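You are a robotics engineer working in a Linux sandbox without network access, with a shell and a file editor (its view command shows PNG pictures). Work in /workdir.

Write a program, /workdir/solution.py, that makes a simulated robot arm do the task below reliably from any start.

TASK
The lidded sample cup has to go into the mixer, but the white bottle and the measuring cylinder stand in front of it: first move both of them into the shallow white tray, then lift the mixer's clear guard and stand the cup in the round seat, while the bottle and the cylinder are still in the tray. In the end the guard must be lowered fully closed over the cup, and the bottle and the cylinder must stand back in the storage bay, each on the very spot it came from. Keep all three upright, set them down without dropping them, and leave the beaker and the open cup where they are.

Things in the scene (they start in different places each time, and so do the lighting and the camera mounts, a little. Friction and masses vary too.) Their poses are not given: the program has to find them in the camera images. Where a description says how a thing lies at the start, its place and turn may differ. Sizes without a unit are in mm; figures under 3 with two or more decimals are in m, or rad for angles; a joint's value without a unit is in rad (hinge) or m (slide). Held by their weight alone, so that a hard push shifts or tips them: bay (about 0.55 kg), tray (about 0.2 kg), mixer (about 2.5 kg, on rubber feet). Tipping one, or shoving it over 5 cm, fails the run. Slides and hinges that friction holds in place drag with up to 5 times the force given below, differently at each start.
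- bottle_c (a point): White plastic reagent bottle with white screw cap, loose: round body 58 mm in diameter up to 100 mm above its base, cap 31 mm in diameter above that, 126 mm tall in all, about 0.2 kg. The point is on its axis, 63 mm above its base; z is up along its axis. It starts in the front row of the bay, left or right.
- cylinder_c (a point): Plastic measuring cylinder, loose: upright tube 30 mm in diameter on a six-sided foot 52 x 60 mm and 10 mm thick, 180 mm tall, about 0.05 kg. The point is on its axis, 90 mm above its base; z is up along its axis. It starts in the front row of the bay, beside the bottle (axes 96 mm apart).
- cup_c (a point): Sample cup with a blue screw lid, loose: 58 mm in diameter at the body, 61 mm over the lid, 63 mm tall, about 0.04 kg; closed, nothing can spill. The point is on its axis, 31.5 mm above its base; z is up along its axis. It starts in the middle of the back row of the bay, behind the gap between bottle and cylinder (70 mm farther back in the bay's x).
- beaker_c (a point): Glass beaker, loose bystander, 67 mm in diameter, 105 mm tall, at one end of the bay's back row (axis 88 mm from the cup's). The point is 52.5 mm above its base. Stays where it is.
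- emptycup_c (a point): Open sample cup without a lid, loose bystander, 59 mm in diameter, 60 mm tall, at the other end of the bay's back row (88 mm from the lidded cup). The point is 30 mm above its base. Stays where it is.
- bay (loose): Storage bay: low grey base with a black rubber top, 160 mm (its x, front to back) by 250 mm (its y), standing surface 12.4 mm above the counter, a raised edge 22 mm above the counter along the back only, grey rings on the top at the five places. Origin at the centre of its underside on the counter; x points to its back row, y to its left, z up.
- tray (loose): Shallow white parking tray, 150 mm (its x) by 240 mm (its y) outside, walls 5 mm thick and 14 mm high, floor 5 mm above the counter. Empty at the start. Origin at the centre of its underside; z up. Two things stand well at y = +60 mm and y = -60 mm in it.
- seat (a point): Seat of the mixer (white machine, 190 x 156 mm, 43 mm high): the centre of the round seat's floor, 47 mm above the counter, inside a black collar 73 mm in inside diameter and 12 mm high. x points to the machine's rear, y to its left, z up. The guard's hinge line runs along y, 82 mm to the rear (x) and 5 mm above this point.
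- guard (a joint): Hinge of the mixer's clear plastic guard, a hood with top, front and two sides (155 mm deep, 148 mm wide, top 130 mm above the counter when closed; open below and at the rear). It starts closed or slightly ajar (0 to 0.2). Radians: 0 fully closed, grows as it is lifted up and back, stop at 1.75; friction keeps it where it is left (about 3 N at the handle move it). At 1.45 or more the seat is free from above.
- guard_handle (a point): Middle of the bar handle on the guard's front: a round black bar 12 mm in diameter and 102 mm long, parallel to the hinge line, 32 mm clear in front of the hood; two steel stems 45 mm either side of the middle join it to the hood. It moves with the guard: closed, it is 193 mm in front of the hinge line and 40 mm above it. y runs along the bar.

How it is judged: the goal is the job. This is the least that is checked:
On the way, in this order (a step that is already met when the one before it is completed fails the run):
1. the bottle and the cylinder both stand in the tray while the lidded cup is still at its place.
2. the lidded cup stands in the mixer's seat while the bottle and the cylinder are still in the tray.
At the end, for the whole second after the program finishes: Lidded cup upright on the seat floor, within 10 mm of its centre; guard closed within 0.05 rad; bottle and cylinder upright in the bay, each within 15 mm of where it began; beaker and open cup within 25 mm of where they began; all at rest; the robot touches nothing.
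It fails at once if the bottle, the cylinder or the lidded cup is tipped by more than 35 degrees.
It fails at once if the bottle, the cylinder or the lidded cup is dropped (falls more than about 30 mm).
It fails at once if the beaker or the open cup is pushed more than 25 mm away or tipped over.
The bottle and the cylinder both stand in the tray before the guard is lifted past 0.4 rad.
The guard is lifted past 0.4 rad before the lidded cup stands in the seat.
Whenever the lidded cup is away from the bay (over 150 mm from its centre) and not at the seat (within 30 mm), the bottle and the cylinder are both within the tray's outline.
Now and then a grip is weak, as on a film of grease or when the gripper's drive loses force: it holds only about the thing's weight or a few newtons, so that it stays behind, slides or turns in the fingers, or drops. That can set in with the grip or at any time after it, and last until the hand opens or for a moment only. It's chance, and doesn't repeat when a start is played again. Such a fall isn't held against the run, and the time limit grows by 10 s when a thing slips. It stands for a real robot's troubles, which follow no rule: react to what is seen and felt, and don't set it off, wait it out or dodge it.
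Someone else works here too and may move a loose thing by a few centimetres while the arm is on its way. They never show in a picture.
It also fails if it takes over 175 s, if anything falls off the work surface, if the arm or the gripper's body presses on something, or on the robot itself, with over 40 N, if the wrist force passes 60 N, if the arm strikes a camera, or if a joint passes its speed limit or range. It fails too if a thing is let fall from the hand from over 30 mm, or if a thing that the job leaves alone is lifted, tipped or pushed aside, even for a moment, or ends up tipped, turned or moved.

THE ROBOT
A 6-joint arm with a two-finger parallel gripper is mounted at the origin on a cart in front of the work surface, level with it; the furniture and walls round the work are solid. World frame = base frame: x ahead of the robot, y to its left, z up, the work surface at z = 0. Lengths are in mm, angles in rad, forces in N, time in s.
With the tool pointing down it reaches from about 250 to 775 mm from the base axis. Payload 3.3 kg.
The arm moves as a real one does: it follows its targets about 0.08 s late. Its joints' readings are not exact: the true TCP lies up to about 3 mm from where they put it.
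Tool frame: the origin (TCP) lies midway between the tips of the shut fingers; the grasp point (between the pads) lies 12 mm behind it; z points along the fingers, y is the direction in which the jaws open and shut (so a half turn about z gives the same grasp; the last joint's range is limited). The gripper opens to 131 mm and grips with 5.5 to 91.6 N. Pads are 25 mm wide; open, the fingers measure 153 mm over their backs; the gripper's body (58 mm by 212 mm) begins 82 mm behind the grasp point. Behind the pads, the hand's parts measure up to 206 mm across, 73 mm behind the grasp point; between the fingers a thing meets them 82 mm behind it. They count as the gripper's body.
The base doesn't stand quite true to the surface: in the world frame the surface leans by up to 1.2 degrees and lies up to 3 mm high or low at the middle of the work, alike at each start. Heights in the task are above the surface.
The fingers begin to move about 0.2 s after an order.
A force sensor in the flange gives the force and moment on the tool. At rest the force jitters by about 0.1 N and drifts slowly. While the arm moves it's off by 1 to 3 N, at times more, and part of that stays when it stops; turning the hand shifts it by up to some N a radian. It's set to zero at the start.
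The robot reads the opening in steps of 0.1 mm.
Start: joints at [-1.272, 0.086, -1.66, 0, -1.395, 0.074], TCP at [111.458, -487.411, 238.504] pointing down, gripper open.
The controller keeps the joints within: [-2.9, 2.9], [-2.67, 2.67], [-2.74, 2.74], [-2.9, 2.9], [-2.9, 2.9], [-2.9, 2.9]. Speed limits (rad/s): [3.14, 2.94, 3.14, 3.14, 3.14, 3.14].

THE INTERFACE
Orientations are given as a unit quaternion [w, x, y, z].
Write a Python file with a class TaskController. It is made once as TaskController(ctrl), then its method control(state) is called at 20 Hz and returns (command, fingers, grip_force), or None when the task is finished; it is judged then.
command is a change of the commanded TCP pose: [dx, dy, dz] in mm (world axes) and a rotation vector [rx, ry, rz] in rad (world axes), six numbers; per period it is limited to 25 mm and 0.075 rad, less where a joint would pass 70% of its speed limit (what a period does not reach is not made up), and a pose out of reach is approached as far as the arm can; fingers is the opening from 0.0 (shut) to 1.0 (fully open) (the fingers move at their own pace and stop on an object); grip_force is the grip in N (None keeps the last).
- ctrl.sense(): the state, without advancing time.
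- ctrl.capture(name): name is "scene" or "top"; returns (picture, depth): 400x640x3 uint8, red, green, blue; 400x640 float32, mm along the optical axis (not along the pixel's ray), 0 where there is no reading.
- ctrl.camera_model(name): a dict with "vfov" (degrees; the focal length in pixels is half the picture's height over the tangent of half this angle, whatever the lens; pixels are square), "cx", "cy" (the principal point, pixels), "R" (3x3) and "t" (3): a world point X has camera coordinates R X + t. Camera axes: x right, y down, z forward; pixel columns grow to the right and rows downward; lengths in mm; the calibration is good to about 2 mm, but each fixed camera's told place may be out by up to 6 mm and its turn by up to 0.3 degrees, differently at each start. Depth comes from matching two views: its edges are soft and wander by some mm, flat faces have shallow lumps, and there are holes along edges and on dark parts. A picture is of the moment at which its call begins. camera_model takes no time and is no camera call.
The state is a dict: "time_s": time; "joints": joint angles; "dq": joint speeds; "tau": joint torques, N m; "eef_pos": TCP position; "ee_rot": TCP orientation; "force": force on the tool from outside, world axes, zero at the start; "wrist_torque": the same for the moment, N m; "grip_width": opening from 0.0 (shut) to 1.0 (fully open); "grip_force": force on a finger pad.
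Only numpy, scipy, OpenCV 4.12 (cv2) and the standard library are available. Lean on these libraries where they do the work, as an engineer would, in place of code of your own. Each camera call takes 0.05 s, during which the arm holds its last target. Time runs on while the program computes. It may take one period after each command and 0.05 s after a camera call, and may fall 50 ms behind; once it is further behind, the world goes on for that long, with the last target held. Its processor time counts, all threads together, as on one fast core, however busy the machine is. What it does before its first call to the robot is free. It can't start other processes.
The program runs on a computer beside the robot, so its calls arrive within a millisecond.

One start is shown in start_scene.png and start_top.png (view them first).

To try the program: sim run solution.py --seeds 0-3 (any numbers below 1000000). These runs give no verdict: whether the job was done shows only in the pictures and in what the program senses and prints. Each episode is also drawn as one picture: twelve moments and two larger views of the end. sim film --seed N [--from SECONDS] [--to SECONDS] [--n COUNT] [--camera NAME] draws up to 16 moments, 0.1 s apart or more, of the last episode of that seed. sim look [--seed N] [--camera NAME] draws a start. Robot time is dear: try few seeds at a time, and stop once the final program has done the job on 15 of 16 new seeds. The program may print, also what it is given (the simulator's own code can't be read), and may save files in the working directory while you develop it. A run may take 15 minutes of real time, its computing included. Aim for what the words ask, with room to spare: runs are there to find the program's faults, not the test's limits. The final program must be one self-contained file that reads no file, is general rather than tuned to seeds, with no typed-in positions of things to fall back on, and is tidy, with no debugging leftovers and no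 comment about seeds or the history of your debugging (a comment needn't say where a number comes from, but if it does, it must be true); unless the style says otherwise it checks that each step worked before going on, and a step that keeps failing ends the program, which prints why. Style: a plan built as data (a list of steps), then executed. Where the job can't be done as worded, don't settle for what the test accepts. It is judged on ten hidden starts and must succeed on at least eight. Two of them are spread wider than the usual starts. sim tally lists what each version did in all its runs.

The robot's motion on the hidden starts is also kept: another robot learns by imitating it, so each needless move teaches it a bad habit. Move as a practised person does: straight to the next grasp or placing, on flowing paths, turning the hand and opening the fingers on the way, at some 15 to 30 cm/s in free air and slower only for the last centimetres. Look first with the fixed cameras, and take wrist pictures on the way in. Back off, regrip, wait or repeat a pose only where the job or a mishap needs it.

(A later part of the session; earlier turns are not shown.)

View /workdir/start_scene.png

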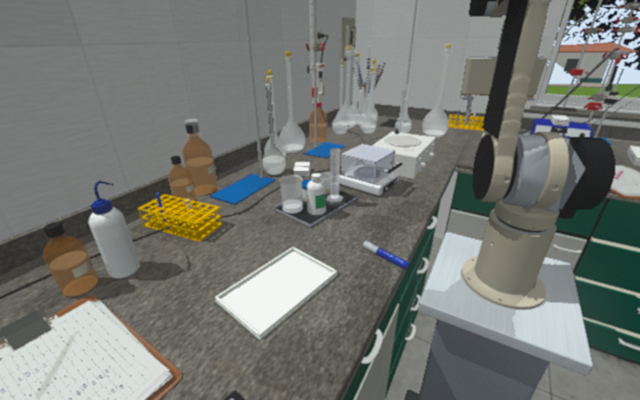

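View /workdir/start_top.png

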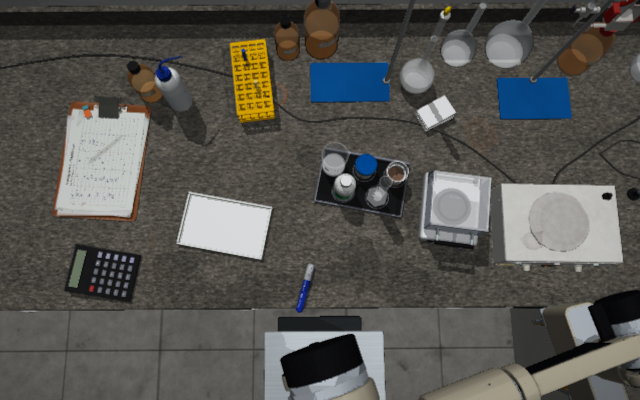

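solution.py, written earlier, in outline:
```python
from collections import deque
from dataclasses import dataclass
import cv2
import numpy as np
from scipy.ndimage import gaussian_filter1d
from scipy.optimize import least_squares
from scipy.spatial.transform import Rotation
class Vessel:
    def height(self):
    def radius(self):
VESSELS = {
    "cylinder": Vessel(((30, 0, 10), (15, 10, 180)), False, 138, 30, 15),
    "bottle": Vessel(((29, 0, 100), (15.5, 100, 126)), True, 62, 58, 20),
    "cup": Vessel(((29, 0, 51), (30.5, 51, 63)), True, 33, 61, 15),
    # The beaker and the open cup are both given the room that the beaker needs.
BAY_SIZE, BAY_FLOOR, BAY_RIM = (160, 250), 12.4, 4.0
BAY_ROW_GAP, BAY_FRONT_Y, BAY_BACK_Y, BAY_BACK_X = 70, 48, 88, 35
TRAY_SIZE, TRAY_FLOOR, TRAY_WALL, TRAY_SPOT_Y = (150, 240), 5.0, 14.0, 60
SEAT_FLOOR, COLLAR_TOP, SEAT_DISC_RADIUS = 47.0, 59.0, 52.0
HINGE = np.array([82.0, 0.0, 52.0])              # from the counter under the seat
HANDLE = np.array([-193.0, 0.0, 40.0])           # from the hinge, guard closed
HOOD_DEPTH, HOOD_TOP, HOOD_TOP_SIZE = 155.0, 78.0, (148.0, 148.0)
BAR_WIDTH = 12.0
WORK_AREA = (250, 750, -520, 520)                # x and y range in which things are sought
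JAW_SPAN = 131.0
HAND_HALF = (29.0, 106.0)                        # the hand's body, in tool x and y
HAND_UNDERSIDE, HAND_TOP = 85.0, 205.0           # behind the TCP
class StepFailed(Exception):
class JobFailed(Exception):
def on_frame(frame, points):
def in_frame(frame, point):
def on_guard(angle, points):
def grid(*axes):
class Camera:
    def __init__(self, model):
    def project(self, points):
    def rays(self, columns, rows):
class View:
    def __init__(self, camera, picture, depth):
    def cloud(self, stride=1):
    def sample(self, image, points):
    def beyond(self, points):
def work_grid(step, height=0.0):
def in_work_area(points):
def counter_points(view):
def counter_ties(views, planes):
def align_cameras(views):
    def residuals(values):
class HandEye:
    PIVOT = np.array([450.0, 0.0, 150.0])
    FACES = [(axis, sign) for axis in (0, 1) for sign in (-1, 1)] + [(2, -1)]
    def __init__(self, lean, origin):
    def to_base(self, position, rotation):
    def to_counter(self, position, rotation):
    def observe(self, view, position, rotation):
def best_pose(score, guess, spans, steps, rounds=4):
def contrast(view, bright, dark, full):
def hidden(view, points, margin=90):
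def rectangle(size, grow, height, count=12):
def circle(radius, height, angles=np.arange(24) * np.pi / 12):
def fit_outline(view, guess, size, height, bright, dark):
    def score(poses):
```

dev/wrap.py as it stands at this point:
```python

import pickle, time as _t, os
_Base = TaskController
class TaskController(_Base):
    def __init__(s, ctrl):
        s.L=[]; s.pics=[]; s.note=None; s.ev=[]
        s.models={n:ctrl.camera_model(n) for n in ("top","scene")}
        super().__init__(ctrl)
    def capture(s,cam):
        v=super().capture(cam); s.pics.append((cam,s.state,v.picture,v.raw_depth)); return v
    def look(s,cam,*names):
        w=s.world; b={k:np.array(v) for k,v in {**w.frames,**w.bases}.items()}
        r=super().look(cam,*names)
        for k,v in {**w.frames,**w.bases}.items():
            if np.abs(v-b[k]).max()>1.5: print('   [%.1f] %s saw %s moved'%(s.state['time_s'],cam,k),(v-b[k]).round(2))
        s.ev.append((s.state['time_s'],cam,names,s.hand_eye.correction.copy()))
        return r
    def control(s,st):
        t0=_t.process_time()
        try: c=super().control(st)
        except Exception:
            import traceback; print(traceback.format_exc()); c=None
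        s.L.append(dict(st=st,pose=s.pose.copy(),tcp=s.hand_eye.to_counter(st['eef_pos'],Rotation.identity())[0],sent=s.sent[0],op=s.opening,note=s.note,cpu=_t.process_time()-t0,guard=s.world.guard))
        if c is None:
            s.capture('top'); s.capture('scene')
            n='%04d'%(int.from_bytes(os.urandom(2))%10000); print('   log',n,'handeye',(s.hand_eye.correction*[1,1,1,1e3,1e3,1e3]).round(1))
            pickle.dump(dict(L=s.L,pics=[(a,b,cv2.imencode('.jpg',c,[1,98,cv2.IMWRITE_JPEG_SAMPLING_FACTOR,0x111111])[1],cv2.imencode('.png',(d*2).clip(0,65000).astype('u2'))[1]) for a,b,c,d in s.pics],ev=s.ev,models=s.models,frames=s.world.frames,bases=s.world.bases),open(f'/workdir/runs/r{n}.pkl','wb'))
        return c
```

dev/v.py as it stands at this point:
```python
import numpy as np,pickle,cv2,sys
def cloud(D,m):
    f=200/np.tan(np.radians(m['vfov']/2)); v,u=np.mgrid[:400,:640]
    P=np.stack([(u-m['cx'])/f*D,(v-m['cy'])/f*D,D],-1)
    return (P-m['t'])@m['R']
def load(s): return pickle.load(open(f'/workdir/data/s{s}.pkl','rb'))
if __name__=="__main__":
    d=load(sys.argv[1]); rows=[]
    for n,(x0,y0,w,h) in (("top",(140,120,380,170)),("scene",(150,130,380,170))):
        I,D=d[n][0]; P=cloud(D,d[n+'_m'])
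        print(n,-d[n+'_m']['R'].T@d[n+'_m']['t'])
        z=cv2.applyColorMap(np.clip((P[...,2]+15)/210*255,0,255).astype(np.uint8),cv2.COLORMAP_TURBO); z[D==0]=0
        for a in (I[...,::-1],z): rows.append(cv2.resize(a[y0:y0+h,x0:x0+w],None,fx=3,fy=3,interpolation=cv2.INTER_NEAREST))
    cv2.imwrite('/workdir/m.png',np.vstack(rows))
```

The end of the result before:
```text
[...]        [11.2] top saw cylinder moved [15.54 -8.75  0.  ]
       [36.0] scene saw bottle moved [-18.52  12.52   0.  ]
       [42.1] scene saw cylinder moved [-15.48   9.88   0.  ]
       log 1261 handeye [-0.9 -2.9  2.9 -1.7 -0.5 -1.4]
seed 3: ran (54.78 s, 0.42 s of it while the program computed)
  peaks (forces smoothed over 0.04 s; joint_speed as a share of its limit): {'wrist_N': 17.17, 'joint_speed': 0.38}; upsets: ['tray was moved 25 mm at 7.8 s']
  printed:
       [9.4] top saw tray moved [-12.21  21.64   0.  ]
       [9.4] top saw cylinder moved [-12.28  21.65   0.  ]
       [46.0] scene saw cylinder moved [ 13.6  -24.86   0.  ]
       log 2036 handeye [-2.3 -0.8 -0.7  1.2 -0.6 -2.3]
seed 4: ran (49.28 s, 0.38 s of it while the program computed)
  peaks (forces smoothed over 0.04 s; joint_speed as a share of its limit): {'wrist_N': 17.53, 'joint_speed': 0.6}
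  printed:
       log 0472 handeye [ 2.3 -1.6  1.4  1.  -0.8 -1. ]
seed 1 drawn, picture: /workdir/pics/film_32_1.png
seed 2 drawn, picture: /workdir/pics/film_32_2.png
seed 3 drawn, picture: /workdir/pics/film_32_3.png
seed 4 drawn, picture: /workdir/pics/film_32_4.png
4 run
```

```bash
cd /workdir/dev; cat > lg.py <<'E'
import sys,pickle; sys.path.insert(0,'/workdir')
from solution import *
np.set_printoptions(precision=1,suppress=True,linewidth=200)
def load(n):
    d=pickle.load(open(f'/workdir/runs/r{n}.pkl','rb'))
    d['pics']=[(a,b,cv2.imdecode(c,1),cv2.imdecode(e,-1).astype('f4')/2) for a,b,c,e in d['pics']]
    return d
def dump(d,a,b,k=1):
    for l in d['L'][::k]:
        st=l['st']
        if a<=st['time_s']<=b: print('%.2f'%st['time_s'],l['pose'][:3],l['tcp'],'w%.1f g%.1f'%(st['grip_width']*131,st['grip_force']),st['force'],'' if not l['note'] else '%.2f %.1f %s %s'%l['note'])
def plot(ds):
    rows=[]
    for d in ds:
        I=np.zeros((400,1900,3),'u1'); L=d['L']; t=np.array([l['st']['time_s'] for l in L]); P=np.array([l['st']['eef_pos'] for l in L]); F=np.array([l['st']['force'] for l in L]); k=1880/t[-1]
        def ln(y,c): cv2.polylines(I,[np.c_[t*k,y].astype('i4')],0,c,1)
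        ln(399-np.r_[0,np.linalg.norm(np.diff(P,axis=0),axis=1)/np.diff(t)]/2.5,(255,255,255))
        for i,c in enumerate(((0,0,255),(0,255,0),(255,160,0))): ln(110-F[:,i]*5,c)
        ln(399-np.array([l['st']['grip_force'] for l in L])*5,(0,255,255)); ln(399-np.array([l['st']['grip_width'] for l in L])*262,(255,0,255))
        for e in d['ev']: cv2.circle(I,(int(e[0]*k),210),3,(0,255,255) if e[1]=='top' else (255,255,0),-1)
        for s in range(0,int(t[-1]),2): cv2.putText(I,str(s),(int(s*k),12),0,.4,(200,200,200))
        rows.append(I)
    cv2.imwrite('/workdir/m.png',np.vstack(rows))
if __name__=="__main__":
    d=load(sys.argv[1]); dump(d,*map(float,sys.argv[2:4]))
E
python3 - <<'E'
from lg import *
ds=[load(n) for n in ('4179','1261','2036','0472')]; plot(ds)
for d,T in ((ds[1],5.6),(ds[2],7.8)):
    l=min(d['L'],key=lambda l:abs(l['st']['time_s']-T)); print(l['tcp'],d['frames']['tray'])
for d in ds: print(max(l['cpu'] for l in d['L'][1:]))
for e in ds[0]['ev']: print('%.1f'%e[0],e[1],e[3]*[1,1,1,1e3,1e3,1e3])
dump(ds[0],8.2,9.8)
print()
dump(ds[0],19,24,2)
print()
dump(ds[0],32,37.5,2)
E
```

View /workdir/m.png

```text
[412.2 277.5 193.4] [443.1 338.4  -0.2]
[ 430.7 -152.1  264.6] [ 465.  -281.2   -0.1]
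0.054259913000000104
0.053072710999999995
0.038769288999999985
0.035588156999999954
2.9 top [-0.   0.   2.3  0.1  0.1 -0. ]
3.2 scene [ 0.7 -2.9  2.3  0.3  0.1  0. ]
3.6 scene [ 0.7 -3.2  2.3  0.3  0.1 -0. ]
7.0 top [ 0.8 -3.2  3.2 -0.1  0.2 -0. ]
7.8 scene [ 0.7 -3.2  3.2 -0.1  0.2 -0. ]
8.9 top [ 0.8 -3.3  3.3 -0.3  0.1 -0. ]
11.6 top [ 0.8 -3.3  3.3 -0.3  0.1 -0. ]
11.9 scene [-0.4 -3.5  3.3 -0.3  0.1  0.1]
12.3 scene [-0.3 -3.5  3.3 -0.3  0.1  0. ]
15.8 top [-0.3 -3.5  3.  -0.3  0.1  0. ]
16.6 scene [-0.7 -3.3  3.  -0.2  0.2 -0.4]
17.7 top [-0.7 -3.3  2.9 -0.1  0.3 -0.4]
18.0 top [-0.7 -3.3  3.  -0.2  0.2 -0.4]
18.8 scene [-1.  -3.3  3.  -0.2  0.2 -0.7]
19.5 scene [-1.  -3.3  3.  -0.2  0.2 -0.7]
23.1 top [-1.  -3.3  3.  -0.2  0.2 -0.7]
24.7 top [-1.  -3.3  3.  -0.1  0.2 -0.7]
25.0 scene [-1.2 -3.4  3.  -0.1  0.2 -0.8]
25.4 scene [-1.3 -3.5  3.  -0.2  0.2 -0.8]
28.2 top [-1.3 -3.5  3.  -0.2  0.2 -0.8]
29.0 scene [-1.3 -3.5  3.  -0.2  0.2 -0.9]
30.1 top [-1.3 -3.5  3.  -0.2  0.2 -0.9]
30.4 top [-1.3 -3.5  2.9 -0.2  0.4 -0.9]
30.9 scene [-1.4 -3.5  2.9 -0.2  0.4 -0.9]
32.1 scene [-1.3 -3.5  2.9 -0.2  0.4 -0.9]
35.8 top [-1.3 -3.5  3.  -0.2  0.4 -0.9]
36.1 top [-1.4 -3.5  3.  -0.2  0.4 -0.9]
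36.8 scene [-1.4 -3.5  3.  -0.2  0.4 -0.9]
37.2 scene [-1.3 -3.5  3.  -0.2  0.4 -0.9]
40.7 top [-1.4 -3.5  3.1  0.1  0.6 -0.9]
41.5 scene [-1.3 -3.4  3.1  0.4  0.6 -1. ]
42.7 top [-1.3 -3.4  3.1  0.4  0.6 -1. ]
45.5 top [-1.3 -3.4  3.1  0.4  0.6 -1. ]
45.8 scene [-1.3 -3.3  3.1  0.4  0.6 -1. ]
46.2 scene [-1.3 -3.3  3.1  0.4  0.6 -1. ]
49.6 top [-1.3 -3.3  3.1  0.4  0.6 -1. ]
50.4 scene [-1.3 -3.3  3.1  0.4  0.6 -1.1]
51.7 top [-1.3 -3.3  3.1  0.2  0.6 -1.1]
8.23 [ 532.1 -309.4  152.9] [ 532.8 -308.   160.9] w30.1 g15.0 [-0.2  0.9 -1.2] 
8.28 [ 532.1 -309.4  151.1] [ 532.7 -308.2  158. ] w30.1 g15.0 [-0.6  0.5 -0.1] 
8.33 [ 532.1 -309.4  149.7] [ 532.6 -308.4  155.6] w30.1 g15.0 [-0.  -0.  -0.3] 
8.38 [ 532.2 -309.4  148.4] [ 532.6 -308.8  153.5] w30.1 g15.0 [-0.1  0.1  0.3] 
8.43 [ 532.2 -309.4  147.4] [ 532.5 -309.1  151.7] w30.1 g15.0 [ 0.2  0.5 -0.6] 
8.48 [ 532.2 -309.4  146.6] [ 532.5 -309.2  150.2] w30.1 g15.0 [ 0.3  0.4 -0.7] 
8.53 [ 532.2 -309.4  146. ] [ 532.4 -309.4  148.9] w30.1 g15.0 [-0.3  0.2 -0.3] 
8.58 [ 532.2 -309.4  145.4] [ 532.4 -309.4  147.8] w30.1 g15.0 [ 0.1  0.4 -0.6] 
8.63 [ 532.2 -309.4  144.8] [ 532.3 -309.5  147. ] w30.1 g15.0 [-0.2  0.5 -0.1] 
8.68 [ 532.2 -309.4  144.2] [ 532.3 -309.6  146.3] w30.1 g15.0 [ 0.   0.2 -0.4] 
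8.73 [ 532.2 -309.4  143.6] [ 532.3 -309.6  145.8] w30.1 g15.0 [ 0.3  0.1 -0.4] 
8.78 [ 532.2 -309.4  143. ] [ 532.3 -309.7  145.1] w30.1 g15.0 [ 0.2  0.4 -0.3] 
8.83 [ 532.2 -309.4  144.5] [ 532.3 -309.7  144.5] w30.1 g15.0 [-0.1  0.4  2.7] 
8.88 [ 532.2 -309.4  144.5] [ 532.3 -309.9  144.2] w30.1 g15.0 [-1.  -0.1  8.1] 
8.98 [ 532.2 -309.4  144.5] [ 532.2 -310.   144.2] w30.1 g15.0 [-0.8  0.4  7.4] 
9.03 [ 532.2 -309.4  144.5] [ 532.2 -310.   144.2] w30.1 g15.0 [-0.4 -0.   7.4] 
9.08 [ 532.2 -309.4  144.5] [ 532.2 -310.   144.2] w35.1 g0.0 [ 0.3 -0.2  1.2] 
9.13 [ 532.2 -309.4  144.5] [ 532.2 -310.   144.1] w44.4 g0.0 [-0.   0.   0.8] 
9.18 [ 532.2 -309.4  146.1] [ 532.2 -309.9  144.1] w54.0 g0.0 [ 0.3 -0.   0.8] 
9.23 [ 532.2 -309.4  149.1] [ 532.2 -309.9  144.1] w57.9 g0.0 [0.1 0.2 0.7] 
9.28 [ 532.2 -309.4  153.9] [ 532.2 -309.9  144.2] w59.3 g0.0 [ 0.9 -0.   0.6] 
9.33 [ 532.2 -309.4  160.5] [ 531.2 -309.4  144.4] w59.8 g0.0 [ 0.2 -0.  -0.7] 
9.38 [ 532.2 -309.4  168.9] [ 529.9 -308.7  146.7] w59.9 g0.0 [-1.2  0.1 -2.3] 
9.43 [ 532.1 -309.2  179. ] [ 529.5 -308.5  152.1] w60.0 g0.0 [-0.2  0.5 -1.7] 
9.48 [ 532.1 -308.3  190.1] [ 530.  -308.7  160.6] w60.0 g0.0 [-0.2  0.6 -2.1] 
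9.53 [ 531.8 -306.2  199.4] [ 530.6 -308.9  171.1] w60.0 g0.0 [-0.6  0.3 -1.3] 
9.58 [ 531.5 -302.3  206.2] [ 531.  -308.9  182.6] w60.0 g0.0 [-0.1  1.4  1.5] 
9.63 [ 530.9 -296.3  210.6] [ 531.1 -308.7  193.6] w60.0 g0.0 [-0.8 -1.3  1. ] 
9.68 [ 530.  -287.7  213.1] [ 530.9 -307.1  202.5] w60.0 g0.0 [ 0.7 -2.3  1.8] 
9.73 [ 528.9 -277.   213.9] [ 530.9 -302.8  209.1] w60.0 g0.0 [ 0.4 -2.   1. ] 
9.78 [ 527.7 -264.6  213.8] [ 531.4 -295.9  213.9] w60.0 g0.0 [ 0.6 -2.9  2.8] 

19.03 [515.7 -88.8 173.7] [ 519.7 -109.3  174.7] w51.3 g0.0 [-2.4  6.   0.7] 
19.13 [512.6 -73.2 173.8] [515.8 -94.2 175.6] w38.0 g0.0 [-3.   3.8 -0.5] 
19.23 [509.  -55.5 173.8] [512.9 -79.1 175.9] w36.2 g0.0 [-1.2  4.   0.1] 
19.33 [505.  -35.9 173. ] [509.6 -61.4 175.6] w36.0 g0.0 [-3.1  4.   0.3] 
19.43 [502.  -20.4 167.4] [505.5 -41.3 174.9] w36.0 g0.0 [-3.4  5.6  0.2] 
19.53 [502.8 -11.8 142.8] [502.6 -24.2 171.7] w36.0 g0.0 [-4.3  4.9  1.6] 
19.68 [506.3 -11.3 125. ] [503.6 -12.9 154.7] w36.0 g0.0 [-5.8  5.   2.1] 
19.78 [509.  -11.2 113.7] [506.8 -11.9 134.2] w36.0 g0.0 [-2.3  3.7 -0.2] 
19.88 [510.7 -11.1 107. ] [508.4 -12.2 118.7] w36.0 g0.0 [-3.5  5.4 -1. ] 
19.98 [511.7 -11.1 102.9] [510.8 -12.2 110.4] w36.0 g0.0 [-4.5  5.5 -0.6] 
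20.08 [512.3 -11.1 100.3] [512.1 -11.9 105.5] w36.0 g0.0 [-4.4  5.6 -0.3] 
20.18 [512.3 -11.1 100.3] [512.7 -11.6 102.5] w36.0 g0.0 [-3.7  5.5 -0.2] 
20.28 [512.3 -11.1 100.3] [512.5 -11.4 101.4] w36.0 g0.0 [-4.1  5.4 -0.4] 
20.38 [512.3 -11.1 100.3] [512.6 -11.3 101.4] w36.0 g0.0 [-3.4  5.4 -0. ] 
20.48 [512.3 -11.1 100.3] [512.6 -11.3 101.4] w31.0 g0.0 [-3.7  5.4 -0.5] 
20.58 [512.3 -11.1 100.3] [511.5 -11.3 100.6] w11.5 g31.9 [-11.9   2.7  -9.1] 
20.68 [513.8 -11.1 104.7] [511.7 -11.3 100.5] w11.3 g30.0 [-8.1  4.5  4.2] 0.15 2.9 [-5.4 -1.5  2. ] [-0.2 -0.   0.1]
20.78 [518.1 -11.  115.3] [511.7 -11.3 101. ] w11.3 g30.0 [  1.5   3.7 -10.8] 0.21 -7.3 [ 8.1 -2.2 -3.6] [-0.1 -0.1  0. ]
20.88 [525.8 -11.  130.1] [514.  -11.1 107.7] w11.3 g30.0 [ -0.5   1.2 -12. ] 0.29 -8.6 [ 7.3 -4.6 -3.9] [ 0.3 -0.3 -0.2]
20.98 [534.5 -10.9 144.6] [519.6 -10.9 121.1] w11.3 g29.9 [-9.1  0.2 -7.3] 0.38 -8.7 [-0.6 -5.6  0.5] [ 0.3 -0.4 -0.2]
21.08 [544.4 -10.9 158.5] [528.1 -10.5 137.6] w11.3 g29.9 [-13.6  -0.7  -4.4] 0.46 -9.3 [-4.1 -6.5  3.4] [ 0.2 -0.7 -0.1]
21.18 [555.3 -10.8 171.5] [538.4  -9.9 153.2] w11.3 g29.9 [-14.2   0.3  -4. ] 0.55 -9.9 [-3.8 -5.5  3.7] [ 0.1 -0.9  0. ]
21.28 [567.3 -10.7 183.6] [549.1  -9.4 166.7] w11.3 g29.9 [-14.2   0.8  -1.4] 0.64 -8.5 [-4.1 -5.   4.8] [-0.1 -1.1  0.2]
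21.38 [580.2 -10.6 194.6] [560.9  -9.1 179. ] w11.3 g30.0 [-16.    1.    0.9] 0.72 -9.2 [-5.  -4.7  6.9] [-0.3 -1.3  0.5]
21.48 [594.  -10.3 204.6] [573.9  -8.7 190.7] w11.3 g30.0 [-16.4   2.1   2.5] 0.81 -9.3 [-4.8 -3.6  8. ] [-0.5 -1.4  0.9]
21.58 [608.6 -10.2 213.4] [587.9  -8.5 201.4] w11.3 g29.9 [-17.1   1.    4.6] 0.90 -9.8 [-4.7 -4.8  9.5] [-0.8 -1.6  1.3]
21.68 [623.9 -10.  220.9] [602.8  -8.4 210.9] w11.3 g29.9 [-15.2   1.3   7.8] 0.98 -7.8 [-4.3 -4.4 11.2] [-0.9 -1.8  1.7]
21.78 [639.8  -9.7 227. ] [618.4  -8.1 219.1] w11.3 g30.1 [-14.6   1.9   5.2] 1.07 -8.8 [-2.4 -3.8  8.3] [-1.1 -2.   2.2]
21.88 [656.1  -9.5 231.7] [634.6  -7.7 226. ] w11.3 g30.0 [-14.2   1.9   5.9] 1.15 -9.1 [-1.6 -3.8  8.3] [-1.2 -2.2  2.6]
21.98 [672.8  -9.1 234.7] [651.1  -7.3 230.9] w11.3 g30.1 [-12.    1.8   3.8] 1.24 -7.9 [-0.5 -3.9  5.3] [-1.2 -2.3  2.8]
22.08 [689.8  -8.8 236.2] [667.9  -6.9 234.3] w11.3 g30.1 [-10.7   2.3   3.6] 1.33 -6.9 [-0.1 -3.5  4.4] [-1.2 -2.4  2.9]
22.18 [705.6  -8.5 236.3] [685.   -6.6 236.2] w11.3 g30.1 [-10.8   2.6   3. ] 1.41 -7.4 [ 0.2 -3.1  3.2] [-1.2 -2.4  3. ]
22.28 [717.5  -8.3 235.6] [701.6  -6.3 236.5] w11.3 g30.1 [-9.1  1.4  4.9] 1.47 -6.1 [ 0.6 -4.4  4.8] [-1.2 -2.6  3.1]
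22.38 [726.2  -8.2 234.7] [714.9  -6.1 235.7] w11.3 g30.1 [-9.5  1.4  5.2] 1.51 -6.7 [ 0.8 -4.3  4.7] [-1.2 -2.7  3.3]
22.48 [732.7  -8.2 233.8] [724.3  -6.  234.6] w11.3 g30.1 [-9.3  1.4  4.3] 1.55 -6.5 [ 0.8 -4.4  3.6] [-1.1 -2.8  3.4]
22.58 [737.5  -8.1 232.9] [731.   -5.9 233.6] w11.3 g30.1 [-8.2  2.3  4.3] 1.57 -5.6 [ 0.9 -3.5  3.7] [-1.1 -2.9  3.5]
22.68 [741.   -8.1 232.2] [735.9  -5.9 232.6] w11.3 g30.1 [-8.6  1.4  2.9] 1.59 -5.7 [ 0.6 -4.4  2.2] [-1.1 -3.   3.5]
22.78 [743.6  -8.2 231.7] [739.6  -5.8 231.9] w11.3 g30.0 [-9.1  2.2  3.4] 1.60 -6.3 [ 0.7 -3.6  2.4] [-1.1 -3.1  3.6]
22.88 [745.5  -8.2 231.3] [742.3  -5.8 231.4] w11.3 g30.0 [-8.9  2.9  2.6] 1.61 -5.9 [ 0.5 -2.9  1.7] [-1.1 -3.2  3.6]
22.98 [747.   -8.2 231. ] [744.3  -5.8 231. ] w11.3 g30.0 [-9.6  2.4  4.4] 1.62 -7.1 [ 0.9 -3.4  3.1] [-1.1 -3.2  3.7]
23.08 [747.1  -8.2 231. ] [745.8  -5.7 230.7] w11.3 g30.0 [-9.1  3.   3. ] 
23.23 [747.1  -8.2 231. ] [746.4  -5.7 230.5] w11.3 g30.0 [-8.9  2.6  3.3] 
23.33 [747.1  -8.2 231. ] [746.5  -5.6 230.5] w16.5 g0.0 [-4.4  5.8 -0. ] 
23.43 [746.7  -8.2 232.5] [746.7  -5.8 230.9] w32.5 g0.0 [-4.   5.9 -0.3] 
23.53 [744.7  -8.1 240. ] [747.2  -6.7 231.7] w35.6 g0.0 [-3.4  5.6 -0.8] 
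23.63 [740.6  -7.5 254.4] [745.   -7.8 234.1] w36.0 g0.0 [-3.9  5.  -2.3] 
23.73 [733.8  -2.5 270.4] [741.   -7.8 246. ] w36.0 g0.0 [-4.1  5.4 -2.9] 
23.83 [724.9  10.3 277.2] [735.7  -6.5 265.9] w36.0 g0.0 [-3.1  3.2  0.5] 
23.93 [713.1  31.2 277.6] [729.9   4.3 281.3] w36.0 g0.0 [-2.5  3.4  2.1] 

32.03 [731.7  -5.4 267.8] [710.2  -6.1 278. ] w36.0 g0.0 [-4.7  5.  -0.4] 
32.18 [741.9  -5.1 249.2] [729.9  -5.8 271.7] w36.0 g0.0 [-4.4  5.6  1.3] 
32.28 [745.   -5.  239.1] [739.9  -5.9 257.8] w36.0 g0.0 [-3.1  5.3 -0.4] 
32.38 [746.7  -5.  232.9] [744.9  -6.  244. ] w36.0 g0.0 [-2.9  6.  -1.6] 
32.48 [747.7  -5.  229.2] [746.2  -6.1 235.3] w36.0 g0.0 [-4.4  5.7 -1.3] 
32.58 [748.2  -5.  227.3] [747.4  -6.2 231.3] w36.0 g0.0 [-3.8  5.4 -0.6] 
32.68 [748.2  -5.  227.3] [748.2  -6.2 229.2] w36.0 g0.0 [-3.7  5.4 -0.2] 
32.78 [748.2  -5.  227.3] [748.3  -6.2 228.5] w36.0 g0.0 [-4.1  5.5  0. ] 
32.88 [748.2  -5.  227.3] [748.3  -6.2 228.6] w36.0 g0.0 [-4.   5.5  0.3] 
32.98 [748.2  -5.  227.3] [748.4  -6.2 228.5] w31.0 g0.0 [-3.8  5.4  0.3] 
33.08 [748.2  -5.  227.3] [748.1  -6.2 228.1] w11.5 g31.8 [-12.3   5.7  -4.8] 
33.18 [743.8  -5.1 228.5] [748.2  -6.2 227.9] w11.3 g30.0 [-5.4  5.5  6.2] 1.60 -2.9 [1.3 0.4 5.6] [0.  0.  0.1]
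33.28 [732.7  -5.4 231.3] [747.9  -6.2 228. ] w11.3 g30.0 [6.8 4.5 9.6] 1.54 8.9 [ 2.  -0.9 11.3] [ 0.2 -0.   0.7]
33.38 [716.2  -5.8 234. ] [740.5  -6.3 229.6] w11.3 g30.0 [6.6 5.5 9. ] 1.45 9.7 [ 0.9  0.2 10. ] [ 0.2 -0.   1.2]
33.48 [699.2  -6.2 235.2] [724.6  -6.6 232.5] w11.3 g30.0 [4.5 7.2 8.4] 1.37 8.4 [0.  1.9 8.5] [0.2 0.1 1.7]
33.58 [682.2  -6.5 234.7] [706.3  -6.8 234.2] w11.3 g30.0 [2.2 7.5 6.7] 1.28 6.7 [-0.6  2.2  6.2] [0.2 0.1 1.9]
33.68 [665.4  -6.9 232.7] [689.   -7.1 234.3] w11.3 g30.0 [3.5 8.6 7.4] 1.20 8.7 [-1.1  3.3  6.1] [0.2 0.2 2.1]
33.78 [648.7  -7.2 229.3] [672.1  -7.3 232.9] w11.3 g30.0 [2.5 8.1 8. ] 1.11 8.3 [-1.6  2.7  6. ] [0.1 0.3 2.3]
33.88 [632.4  -7.6 224.5] [655.3  -7.6 230. ] w11.3 g30.0 [ 0.6  7.5 10. ] 1.02 7.7 [-2.7  2.2  7.5] [0.  0.4 2.5]
33.98 [616.6  -7.9 218.3] [638.9  -7.8 225.7] w11.3 g30.0 [1.4 7.4 6.5] 0.94 7.6 [-1.6  2.1  3.4] [-0.   0.5  2.7]
34.08 [601.4  -8.3 210.6] [622.6  -8.1 219.6] w11.3 g30.0 [0.5 8.3 5.6] 0.85 6.8 [-1.4  3.   2.4] [-0.1  0.5  2.8]
34.18 [587.   -8.6 201.6] [607.   -8.5 211.9] w11.3 g30.0 [-0.1  7.5  4.9] 0.76 6.1 [-1.2  2.3  1.6] [-0.1  0.5  2.8]
34.28 [573.4  -8.9 191.4] [592.2  -8.8 203. ] w11.3 g30.0 [-1.8  8.   6.3] 0.68 5.8 [-2.3  2.7  2.7] [-0.1  0.5  2.8]
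34.38 [560.8  -9.3 180.1] [578.3  -9.1 193. ] w11.3 g30.0 [-1.6  7.5  5.7] 0.59 5.7 [-1.8  2.2  1.8] [-0.1  0.5  2.8]
34.48 [549.2  -9.5 167.7] [565.3  -9.4 181.9] w11.3 g30.0 [-1.1  8.6  6. ] 0.50 6.5 [-1.4  3.3  1.1] [-0.1  0.6  2.8]
34.58 [538.7  -9.8 154.3] [553.4  -9.7 169.7] w11.3 g30.0 [-1.1  7.6  5.6] 0.42 6.3 [-0.9  2.4  0.6] [-0.1  0.6  2.8]
34.68 [529.4 -10.  140.1] [542.6 -10.  156.6] w11.3 g30.0 [0.5 7.4 4.7] 0.33 6.4 [ 1.2  2.2 -0.7] [-0.1  0.6  2.8]
34.78 [521.4 -10.2 125.3] [532.9 -10.3 142.6] w11.3 g30.0 [-2.4  7.5  5.5] 0.25 5.7 [-1.   2.3  0.5] [-0.1  0.6  2.8]
34.88 [515.9 -10.4 112.8] [524.5 -10.5 127.9] w11.3 g30.0 [-0.5  6.6  3.4] 0.18 4.5 [ 1.7  1.4 -0.7] [-0.1  0.6  2.8]
34.98 [512.4 -10.4 103.3] [518.3 -10.6 115.1] w11.3 g30.0 [1.9 7.7 2.9] 0.13 4.8 [ 4.3  2.5 -1.5] [-0.1  0.7  2.8]
35.08 [510.2 -10.4  96.1] [515.1 -10.7 106.8] w11.3 g30.0 [0.7 7.3 3.9] 0.09 5.2 [ 3.1  2.2 -1. ] [0.  0.7 2.8]
35.18 [508.7 -10.5  90.8] [512.5 -10.8  99.7] w11.3 g30.0 [0.  6.9 3.9] 0.06 4.9 [ 2.7  1.8 -0.8] [0.  0.7 2.8]
35.28 [507.7 -10.5  86.8] [510.5 -10.8  93.5] w11.3 g30.0 [1.2 7.2 4. ] 0.04 5.2 [ 3.9  2.1 -1. ] [0.1 0.7 2.8]
35.38 [507.1 -10.4  83.9] [509.2 -10.8  88.8] w11.3 g30.0 [0.8 7.6 3.6] 0.02 4.7 [ 3.7  2.5 -0.9] [0.2 0.8 2.8]
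35.48 [506.6 -10.4  81.6] [508.3 -10.8  85.6] w11.3 g30.0 [1.6 6.7 4.8] 0.01 6.1 [ 4.3  1.5 -1. ] [0.2 0.8 2.7]
35.58 [506.3 -10.4  80. ] [507.8 -10.9  83.2] w11.3 g30.0 [0.9 6.2 4.4] 0.00 5.4 [ 3.7  1.  -0.8] [0.3 0.8 2.7]
35.68 [506.2 -10.4  79.2] [507.3 -10.9  81.3] w11.3 g30.0 [1.4 6.  4.7] 0.00 5.8 [ 4.1  0.9 -0.9] [0.4 0.8 2.7]
35.78 [506.2 -10.4  79.2] [507.3 -10.9  80.8] w11.3 g30.0 [-4.2  5.6 17.9] 
35.93 [506.2 -10.4  79.2] [507.3 -10.9  80.8] w11.3 g30.0 [-4.2  6.  17.8] 
36.03 [506.2 -10.4  79.2] [505.7 -10.9  79.2] w25.8 g0.0 [-4.   5.6 -0.3] 
36.13 [503.9 -10.5  88.3] [504.9 -11.   78.3] w34.7 g0.0 [-3.8  5.6 -0.2] 
36.28 [500.4 -10.6 102.9] [501.5 -11.   80.8] w36.0 g0.0 [-3.2  6.1 -2.6] 
36.38 [496.4 -11.2 124.3] [496.3 -10.8  93.3] w36.0 g0.0 [-2.7  4.1 -0.9] 
36.48 [495.4 -15.4 143.4] [492.7 -10.3 114. ] w36.0 g0.0 [-3.9  4.9 -0.8] 
36.58 [497.8 -27.4 153.4] [492.3 -12.  136.6] w36.0 g0.0 [-5.6  6.3  1.4] 
36.68 [502.8 -48.6 157.2] [495.4 -21.1 151.3] w36.0 g0.0 [-3.9  6.6  2.3] 
36.78 [512.4 -88.8 159.9] [499.8 -40.2 158.4] w36.0 g0.0 [-4.3  8.7 -0.9] 
36.93 [ 518.7 -115.7  161.5] [508.6 -77.8 160.5] w50.5 g0.0 [-5.3  8.7 -0.9] 
37.03 [ 525.1 -142.7  163.2] [ 515.8 -105.1  162. ] w72.7 g0.0 [-4.6  5.1  0.8] 
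37.13 [ 531.7 -170.5  162.9] [ 523.4 -132.5  163.1] w86.1 g0.0 [-3.3  4.8 -0.9] 
37.28 [ 535.3 -185.5  152.5] [ 533.3 -167.6  162. ] w88.0 g0.0 [-2.   5.   1.1] 
37.38 [ 536.1 -189.1  133.6] [ 534.8 -179.2  155.2] w88.0 g0.0 [-2.   6.5  2.2] 
37.48 [ 536.2 -189.5  109.7] [ 537.2 -186.   140.5] w88.0 g0.0 [-1.1  5.3  2. ]
```

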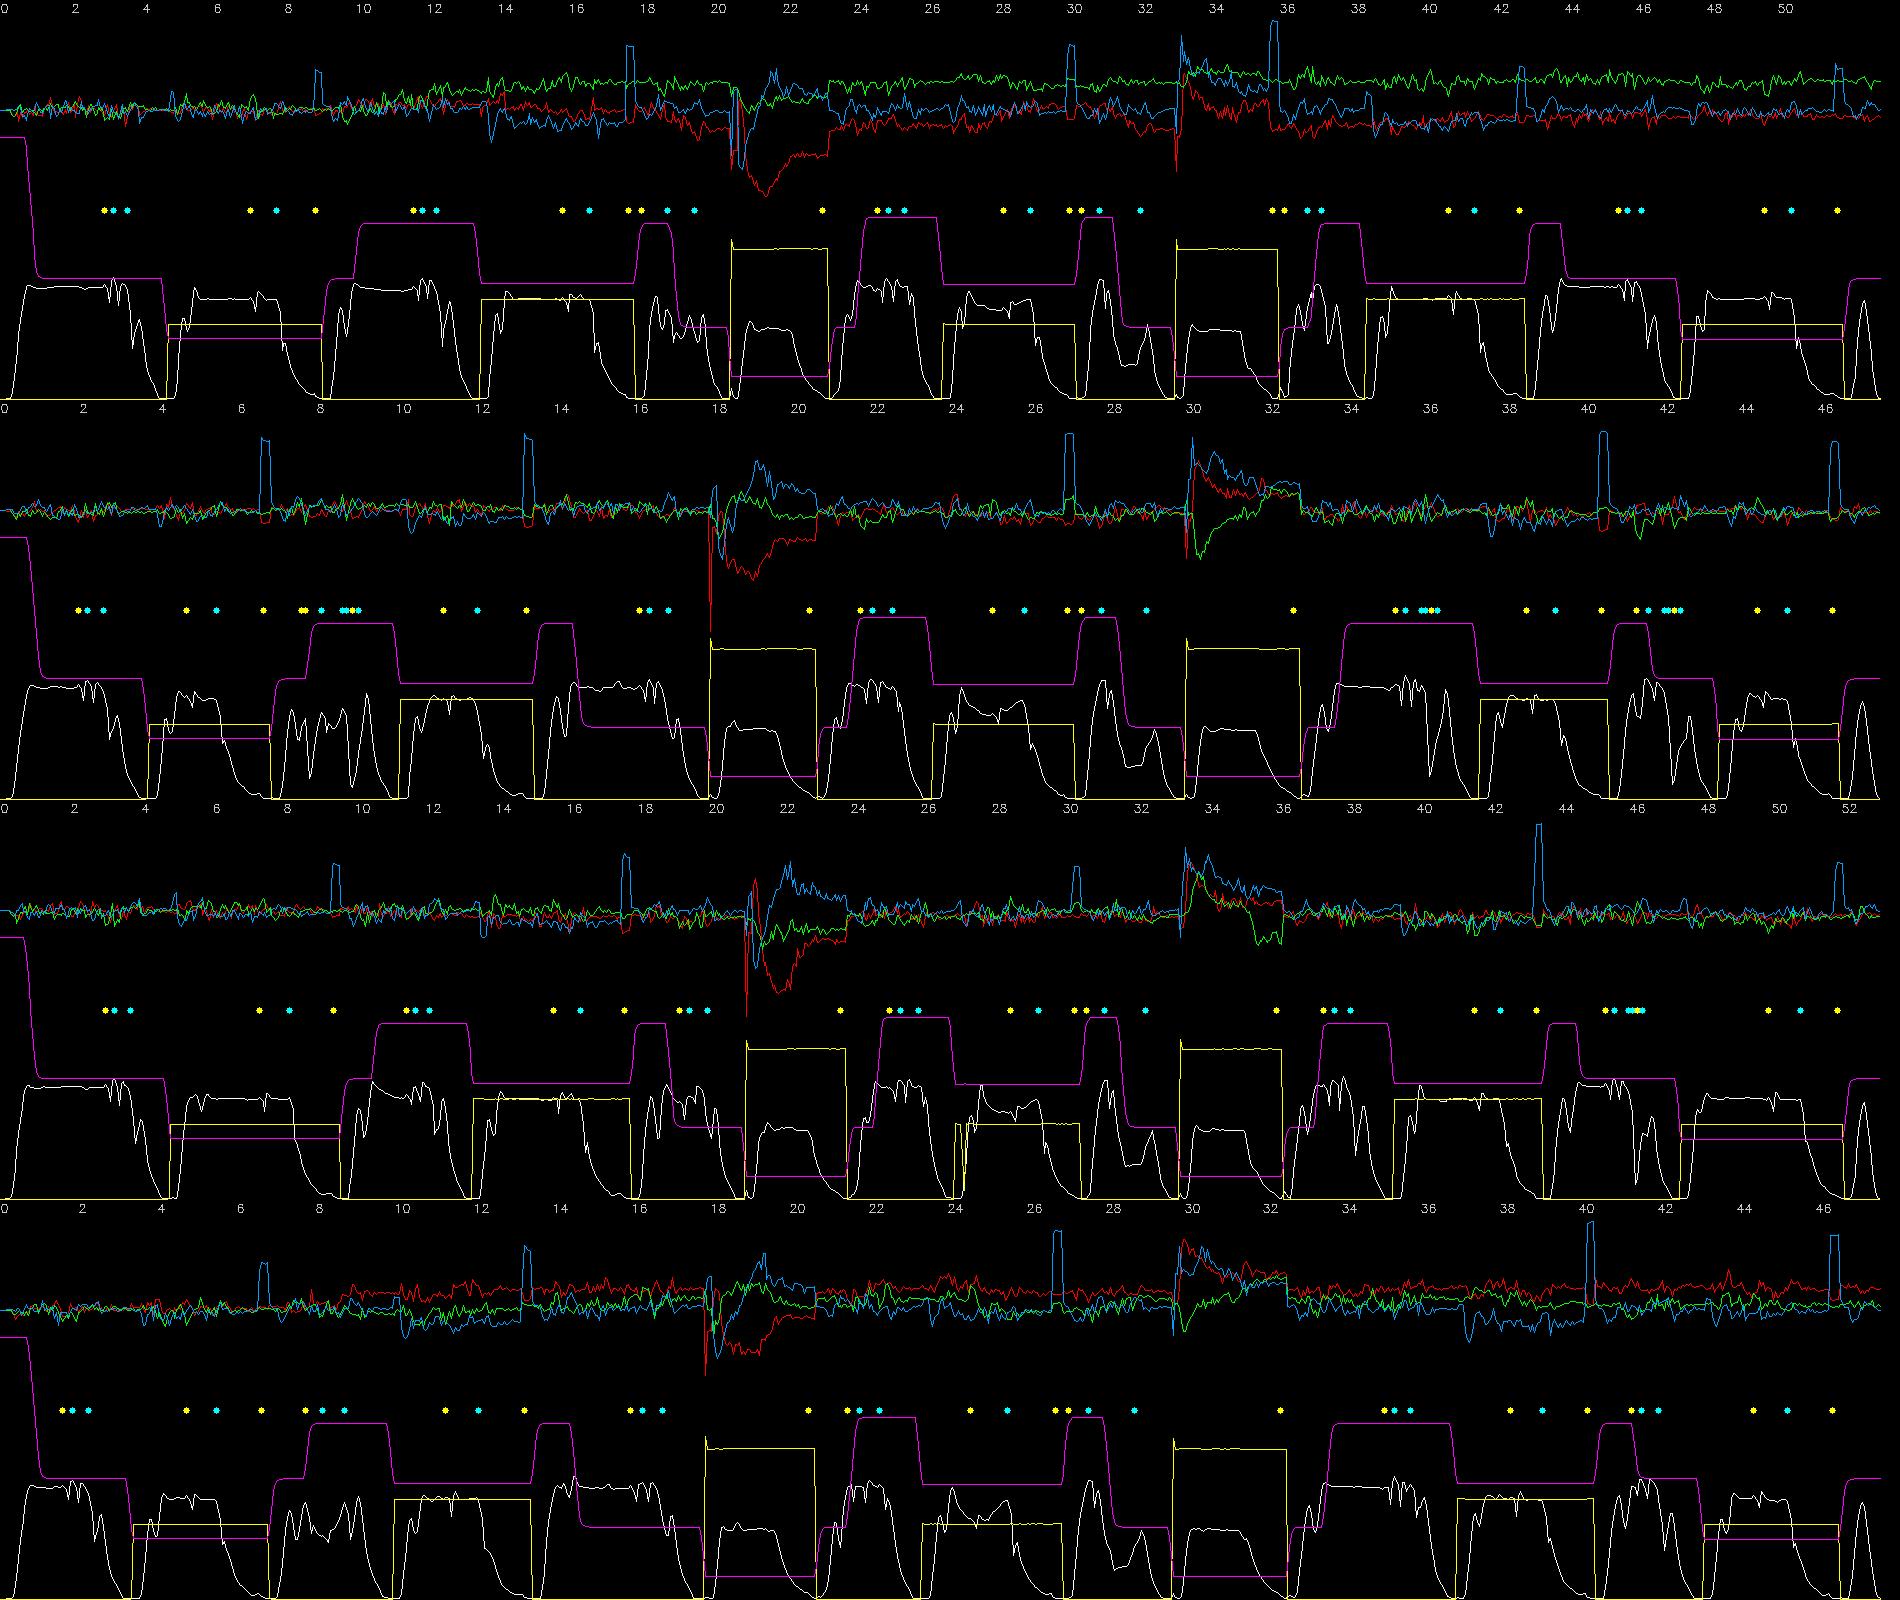

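```bash
cd /workdir/dev; python3 lg.py 2036 26.0 26.8;  python3 lg.py 1261 17.4 18.4; cd ..; sim film --seed 2 --from 5.3 --to 6.4 --n 12 --camera scene
```

```text
26.02 [466.7 324.5  85.3] [471.6 318.1 119.6] w91.0 g0.0 [-2.6 -0.5 -0.6] 
26.07 [466.5 324.9  76. ] [469.8 322.  108.9] w91.0 g0.0 [-3.4 -0.  -0.1] 
26.12 [466.4 325.   68.4] [468.9 324.7  96.6] w91.0 g0.0 [-1.3  1.5 -1.1] 
26.18 [466.4 325.1  62.4] [467.7 325.   85. ] w91.0 g0.0 [-0.  -0.3 -1. ] 
26.23 [466.4 325.1  57.8] [466.9 324.4  75.4] w91.0 g0.0 [-1.3 -1.4 -1.5] 
26.27 [466.3 325.1  54.2] [466.8 324.2  68.1] w91.0 g0.0 [-1.  -0.9 -0.8] 
26.32 [466.3 325.1  51.3] [467.  324.4  62.5] w91.0 g0.0 [-0.5 -1.5 -1.3] 
26.38 [466.3 325.1  49.1] [467.2 324.6  58.3] w91.0 g0.0 [-0.6 -2.2 -0.8] 
26.43 [466.3 325.1  47.4] [467.2 324.8  54.9] w91.0 g0.0 [-0.7 -1.7 -0.5] 
26.48 [466.3 325.1  46.1] [467.3 324.8  52.3] w91.0 g0.0 [-1.2 -1.1 -0.3] 
26.52 [466.3 325.1  45.4] [467.2 324.8  50.1] w91.0 g0.0 [-1.9 -1.5 -0.7] 
26.57 [466.3 325.1  45.4] [467.1 324.8  48.5] w91.0 g0.0 [-1.7 -1.7 -0. ] 
26.62 [466.3 325.1  45.4] [467.  324.7  47.3] w91.0 g0.0 [-1.4 -1.4 -0.7] 
26.68 [466.3 325.1  45.4] [466.9 324.6  46.6] w91.0 g0.0 [-1.3 -1.3 -0.6] 
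26.73 [466.3 325.1  45.4] [466.8 324.6  46.5] w91.0 g0.0 [-1.2 -1.9 -0.4] 
26.77 [466.3 325.1  45.4] [466.8 324.7  46.5] w91.0 g0.0 [-1.2 -1.5 -0.4] 
17.43 [ 377.8 -295.   103.4] [ 377.  -296.1  109.9] w36.0 g0.0 [-0.3 -0.2 -0.4] 
17.48 [ 378.  -295.1  102.4] [ 377.6 -296.1  107.7] w36.0 g0.0 [-0.2 -1.2 -0.7] 
17.52 [ 378.  -295.1  102.4] [ 378. -296.  106.] w36.0 g0.0 [-0.6 -0.2  0.1] 
17.57 [ 378.  -295.1  102.4] [ 378.2 -295.9  104.6] w36.0 g0.0 [ 0.1 -0.3  0. ] 
17.62 [ 378.  -295.1  102.4] [ 378.2 -295.7  103.7] w36.0 g0.0 [-0.2 -0.8  0.4] 
17.68 [ 378.  -295.1  102.4] [ 378.1 -295.6  103.4] w36.0 g0.0 [-0.4 -0.5  0.2] 
17.73 [ 378.  -295.1  102.4] [ 378.2 -295.6  103.4] w36.0 g0.0 [-0.5 -0.5  0.4] 
17.77 [ 378.  -295.1  102.4] [ 378.2 -295.6  103.4] w36.0 g0.0 [-0.3 -0.7  0.4] 
17.82 [ 378.  -295.1  102.4] [ 378.3 -295.6  103.4] w36.0 g0.0 [-0.3 -0.3  0.3] 
17.88 [ 378.  -295.1  102.4] [ 378.2 -295.5  103.4] w31.0 g0.0 [-0.3 -0.6  0.4] 
17.93 [ 378.  -295.1  102.4] [ 378.2 -295.5  103.3] w21.5 g0.0 [-0.6 -0.6  0.4] 
17.98 [ 378.  -295.1  102.4] [ 377.7 -295.3  103. ] w11.3 g32.1 [-24.4   1.2  -1.5] 
18.02 [ 378.6 -295.2  103.8] [ 377.9 -295.3  102.9] w11.3 g30.0 [-3.5 -1.6  3.9] 0.14 2.2 [-4.  -0.7  1.4] [-0. -0.  0.]
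18.07 [ 379.6 -295.3  106.6] [ 377.9 -295.3  102.9] w11.3 g30.0 [-3.2 -1.7  4.5] 0.16 2.8 [-4.  -0.7  1.5] [-0.1 -0.   0. ]
18.12 [ 381.2 -295.6  111.2] [ 377.9 -295.3  102.9] w11.3 g30.0 [-4.6 -2.5  4.9] 0.18 2.5 [-5.4 -1.5  2.1] [-0.2 -0.   0.1]
18.18 [ 383.9 -296.   117.2] [ 378.  -295.   103.2] w11.3 g30.0 [-1.3 -5.9 -7.5] 0.22 -7.3 [ 1.9 -5.5 -1.2] [-0.1 -0.1  0. ]
18.23 [ 387.4 -296.6  124.6] [ 378.5 -294.1  104.7] w11.3 g30.0 [-0.2 -5.2 -8.9] 0.26 -8.0 [ 3.5 -4.9 -2.1] [-0.1 -0.2  0. ]
18.27 [ 391.4 -297.2  132.1] [ 379.9 -293.6  108.6] w11.3 g30.0 [-0.5 -4.5 -9.9] 0.30 -8.9 [ 4.  -4.3 -2.6] [-0.  -0.3 -0. ]
18.32 [ 395.6 -297.8  139.4] [ 382.5 -293.9  115.2] w11.3 g30.0 [-4.8 -2.4 -6.7] 0.35 -8.3 [-0.2 -2.2 -0.1] [-0.  -0.3 -0. ]
18.38 [ 400.1 -298.5  146.6] [ 386.  -294.5  123.3] w11.3 g30.0 [-10.4  -0.   -3. ] 0.39 -8.5 [-5.4  0.1  3.7] [-0.1 -0.3  0. ]
picture: /workdir/pics/part_0_2.png
```

View /workdir/pics/part_0_2.png

```bash
cd /workdir/dev; python3 lg.py 2036 26.8 27.6; python3 - <<'E'
from lg import *
for n in ('4179','1261','2036','0472'):
    d=load(n); L=d['L']
    # contact heights
    for i in range(1,len(L)):
        if L[i]['op']>0 and L[i-1]['op']==0: print(n,'%.1f'%L[i]['st']['time_s'],L[i]['tcp'],L[i]['st']['force']-L[i-8]['st']['force'])
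E
```

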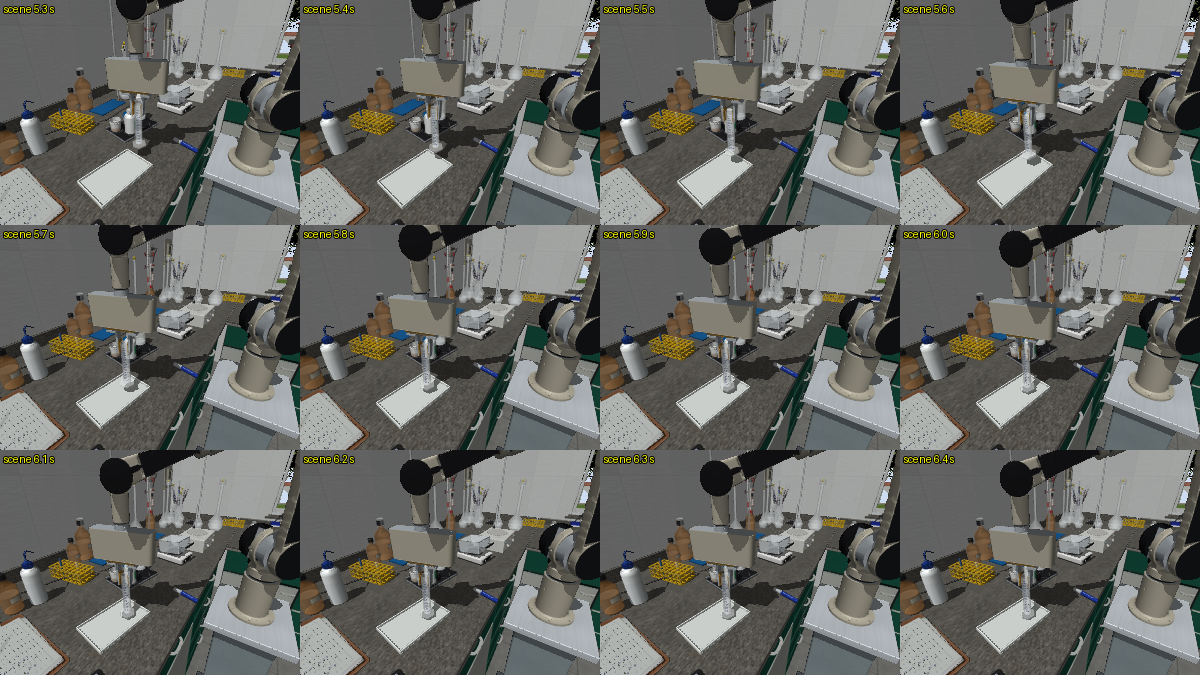

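```text
26.82 [466.3 325.1  45.4] [466.8 324.9  46.5] w85.9 g0.0 [-1.3 -1.6 -0.2] 
26.88 [466.3 325.1  45.4] [466.7 325.   46.5] w76.5 g0.0 [-1.3 -1.3 -0.2] 
26.93 [466.3 325.1  45.4] [466.7 325.   46.5] w65.7 g0.0 [-1.3 -1.4 -0.2] 
26.98 [466.3 325.1  45.4] [466.7 325.1  46.5] w57.3 g15.0 [-1.  -1.2  0.2] 
27.02 [466.3 325.1  47. ] [466.7 325.1  46.5] w57.3 g15.0 [-0.7 -1.6  0.9] 
27.07 [466.3 325.1  49.9] [466.7 325.1  46.5] w57.3 g15.0 [-1.2 -2.   1.8] 
27.12 [466.3 325.1  54.8] [466.7 325.1  46.4] w57.3 g15.0 [-1.1 -1.9  1.9] 
27.18 [466.2 325.1  61.4] [466.4 324.9  46.6] w57.4 g8.4 [-0.7 -1.1 -1.9] 
27.23 [465.8 325.   69.8] [464.6 323.5  48.1] w57.5 g1.7 [-1.1 -1.1 -2.8] 
27.27 [464.6 324.7  79.7] [462.7 322.2  52.5] w57.3 g15.0 [-3.2 -0.7 -3.3] 
27.32 [461.8 324.1  88.5] [462.2 321.9  60.3] w57.3 g15.0 [-2.2 -1.  -3.2] 
27.38 [457.  322.9  94.7] [462.3 322.4  70.5] w57.3 g15.0 [-0.8 -0.8 -0.3] 
27.43 [449.9 321.   98.9] [461.4 322.9  80.9] w57.3 g15.0 [-0.3 -0.7 -0.6] 
27.48 [440.4 318.  101.5] [459.5 323.5  90.4] w57.3 g15.0 [ 0.1 -0.6  0.1] 
27.52 [429.3 313.8 103.1] [455.6 323.6  97.7] w57.3 g15.0 [ 0.8 -0.5 -0.9] 
27.57 [418.1 308.4 104.1] [448.1 321.9 101.9] w57.3 g15.0 [ 1.8 -0.8 -1.3] 
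4179 8.8 [ 532.3 -309.7  144.5] [-0.3 -0.1  3.3]
4179 17.6 [ 536.4 -189.9   69. ] [-2.1 -1.1 15.6]
4179 23.1 [745.8  -5.7 230.7] [-0.5  1.6  0. ]
4179 30.0 [613.1  -8.7  81.7] [-3.2  1.9 11.1]
4179 35.7 [507.3 -10.9  80.8] [-4.5 -1.  13.2]
4179 42.7 [459.2 420.8  74.1] [0.4 1.5 5.9]
4179 51.6 [453.9 328.  149.6] [ 0.8 -0.3  9.8]
1261 6.6 [416.6 288.  143.5] [-2.7 -0.8 14.6]
1261 13.3 [437.2 406.3  66.9] [-3.2 -1.8 16.9]
1261 20.4 [ 608.2 -327.7  232.4] [-0.2 -0.  -1.2]
1261 27.0 [ 477.1 -309.4   82. ] [-1.7  3.3 16.1]
1261 32.7 [ 372.7 -293.7   80.8] [-0.1 -0.7 -0.1]
1261 40.5 [546.   93.7  75.5] [-2.7  1.  16.6]
1261 46.3 [525.1  -0.1 151.4] [-0.9 -1.8 12.7]
2036 9.4 [ 485.2 -243.7  142.7] [-2.  -0.2  9.3]
2036 17.6 [ 457.2 -341.1   66.7] [-3.6 -1.9 12.8]
2036 23.7 [671.5 -15.5 230.6] [-0.5  0.1  0.9]
2036 30.3 [539.2 -16.7  82.8] [0.2 0.5 5. ]
2036 36.0 [432.4 -17.2  81.1] [ 0.8  1.6 -0. ]
2036 43.3 [396.  276.1  76.6] [-1.1 -1.2  9. ]
2036 51.8 [393.7 372.3 152.7] [0.1 0.  8. ]
0472 6.6 [416.1 242.1 143.9] [0.3 0.5 8. ]
0472 13.2 [431.9 361.1  68. ] [-1.   1.5  9.7]
0472 20.4 [ 542.7 -336.5  231.6] [-0.3 -0.2  0.2]
0472 26.7 [ 411.9 -335.1   80.7] [-0.3  1.5 16.2]
0472 32.4 [ 306.2 -332.3   80.5] [-0.5  0.7 -0.1]
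0472 40.2 [476.  -18.1  75.4] [-0.4 -0.2  4.5]
0472 46.4 [ 482.6 -118.4  151.6] [-2.2 -0.7 15.3]
```

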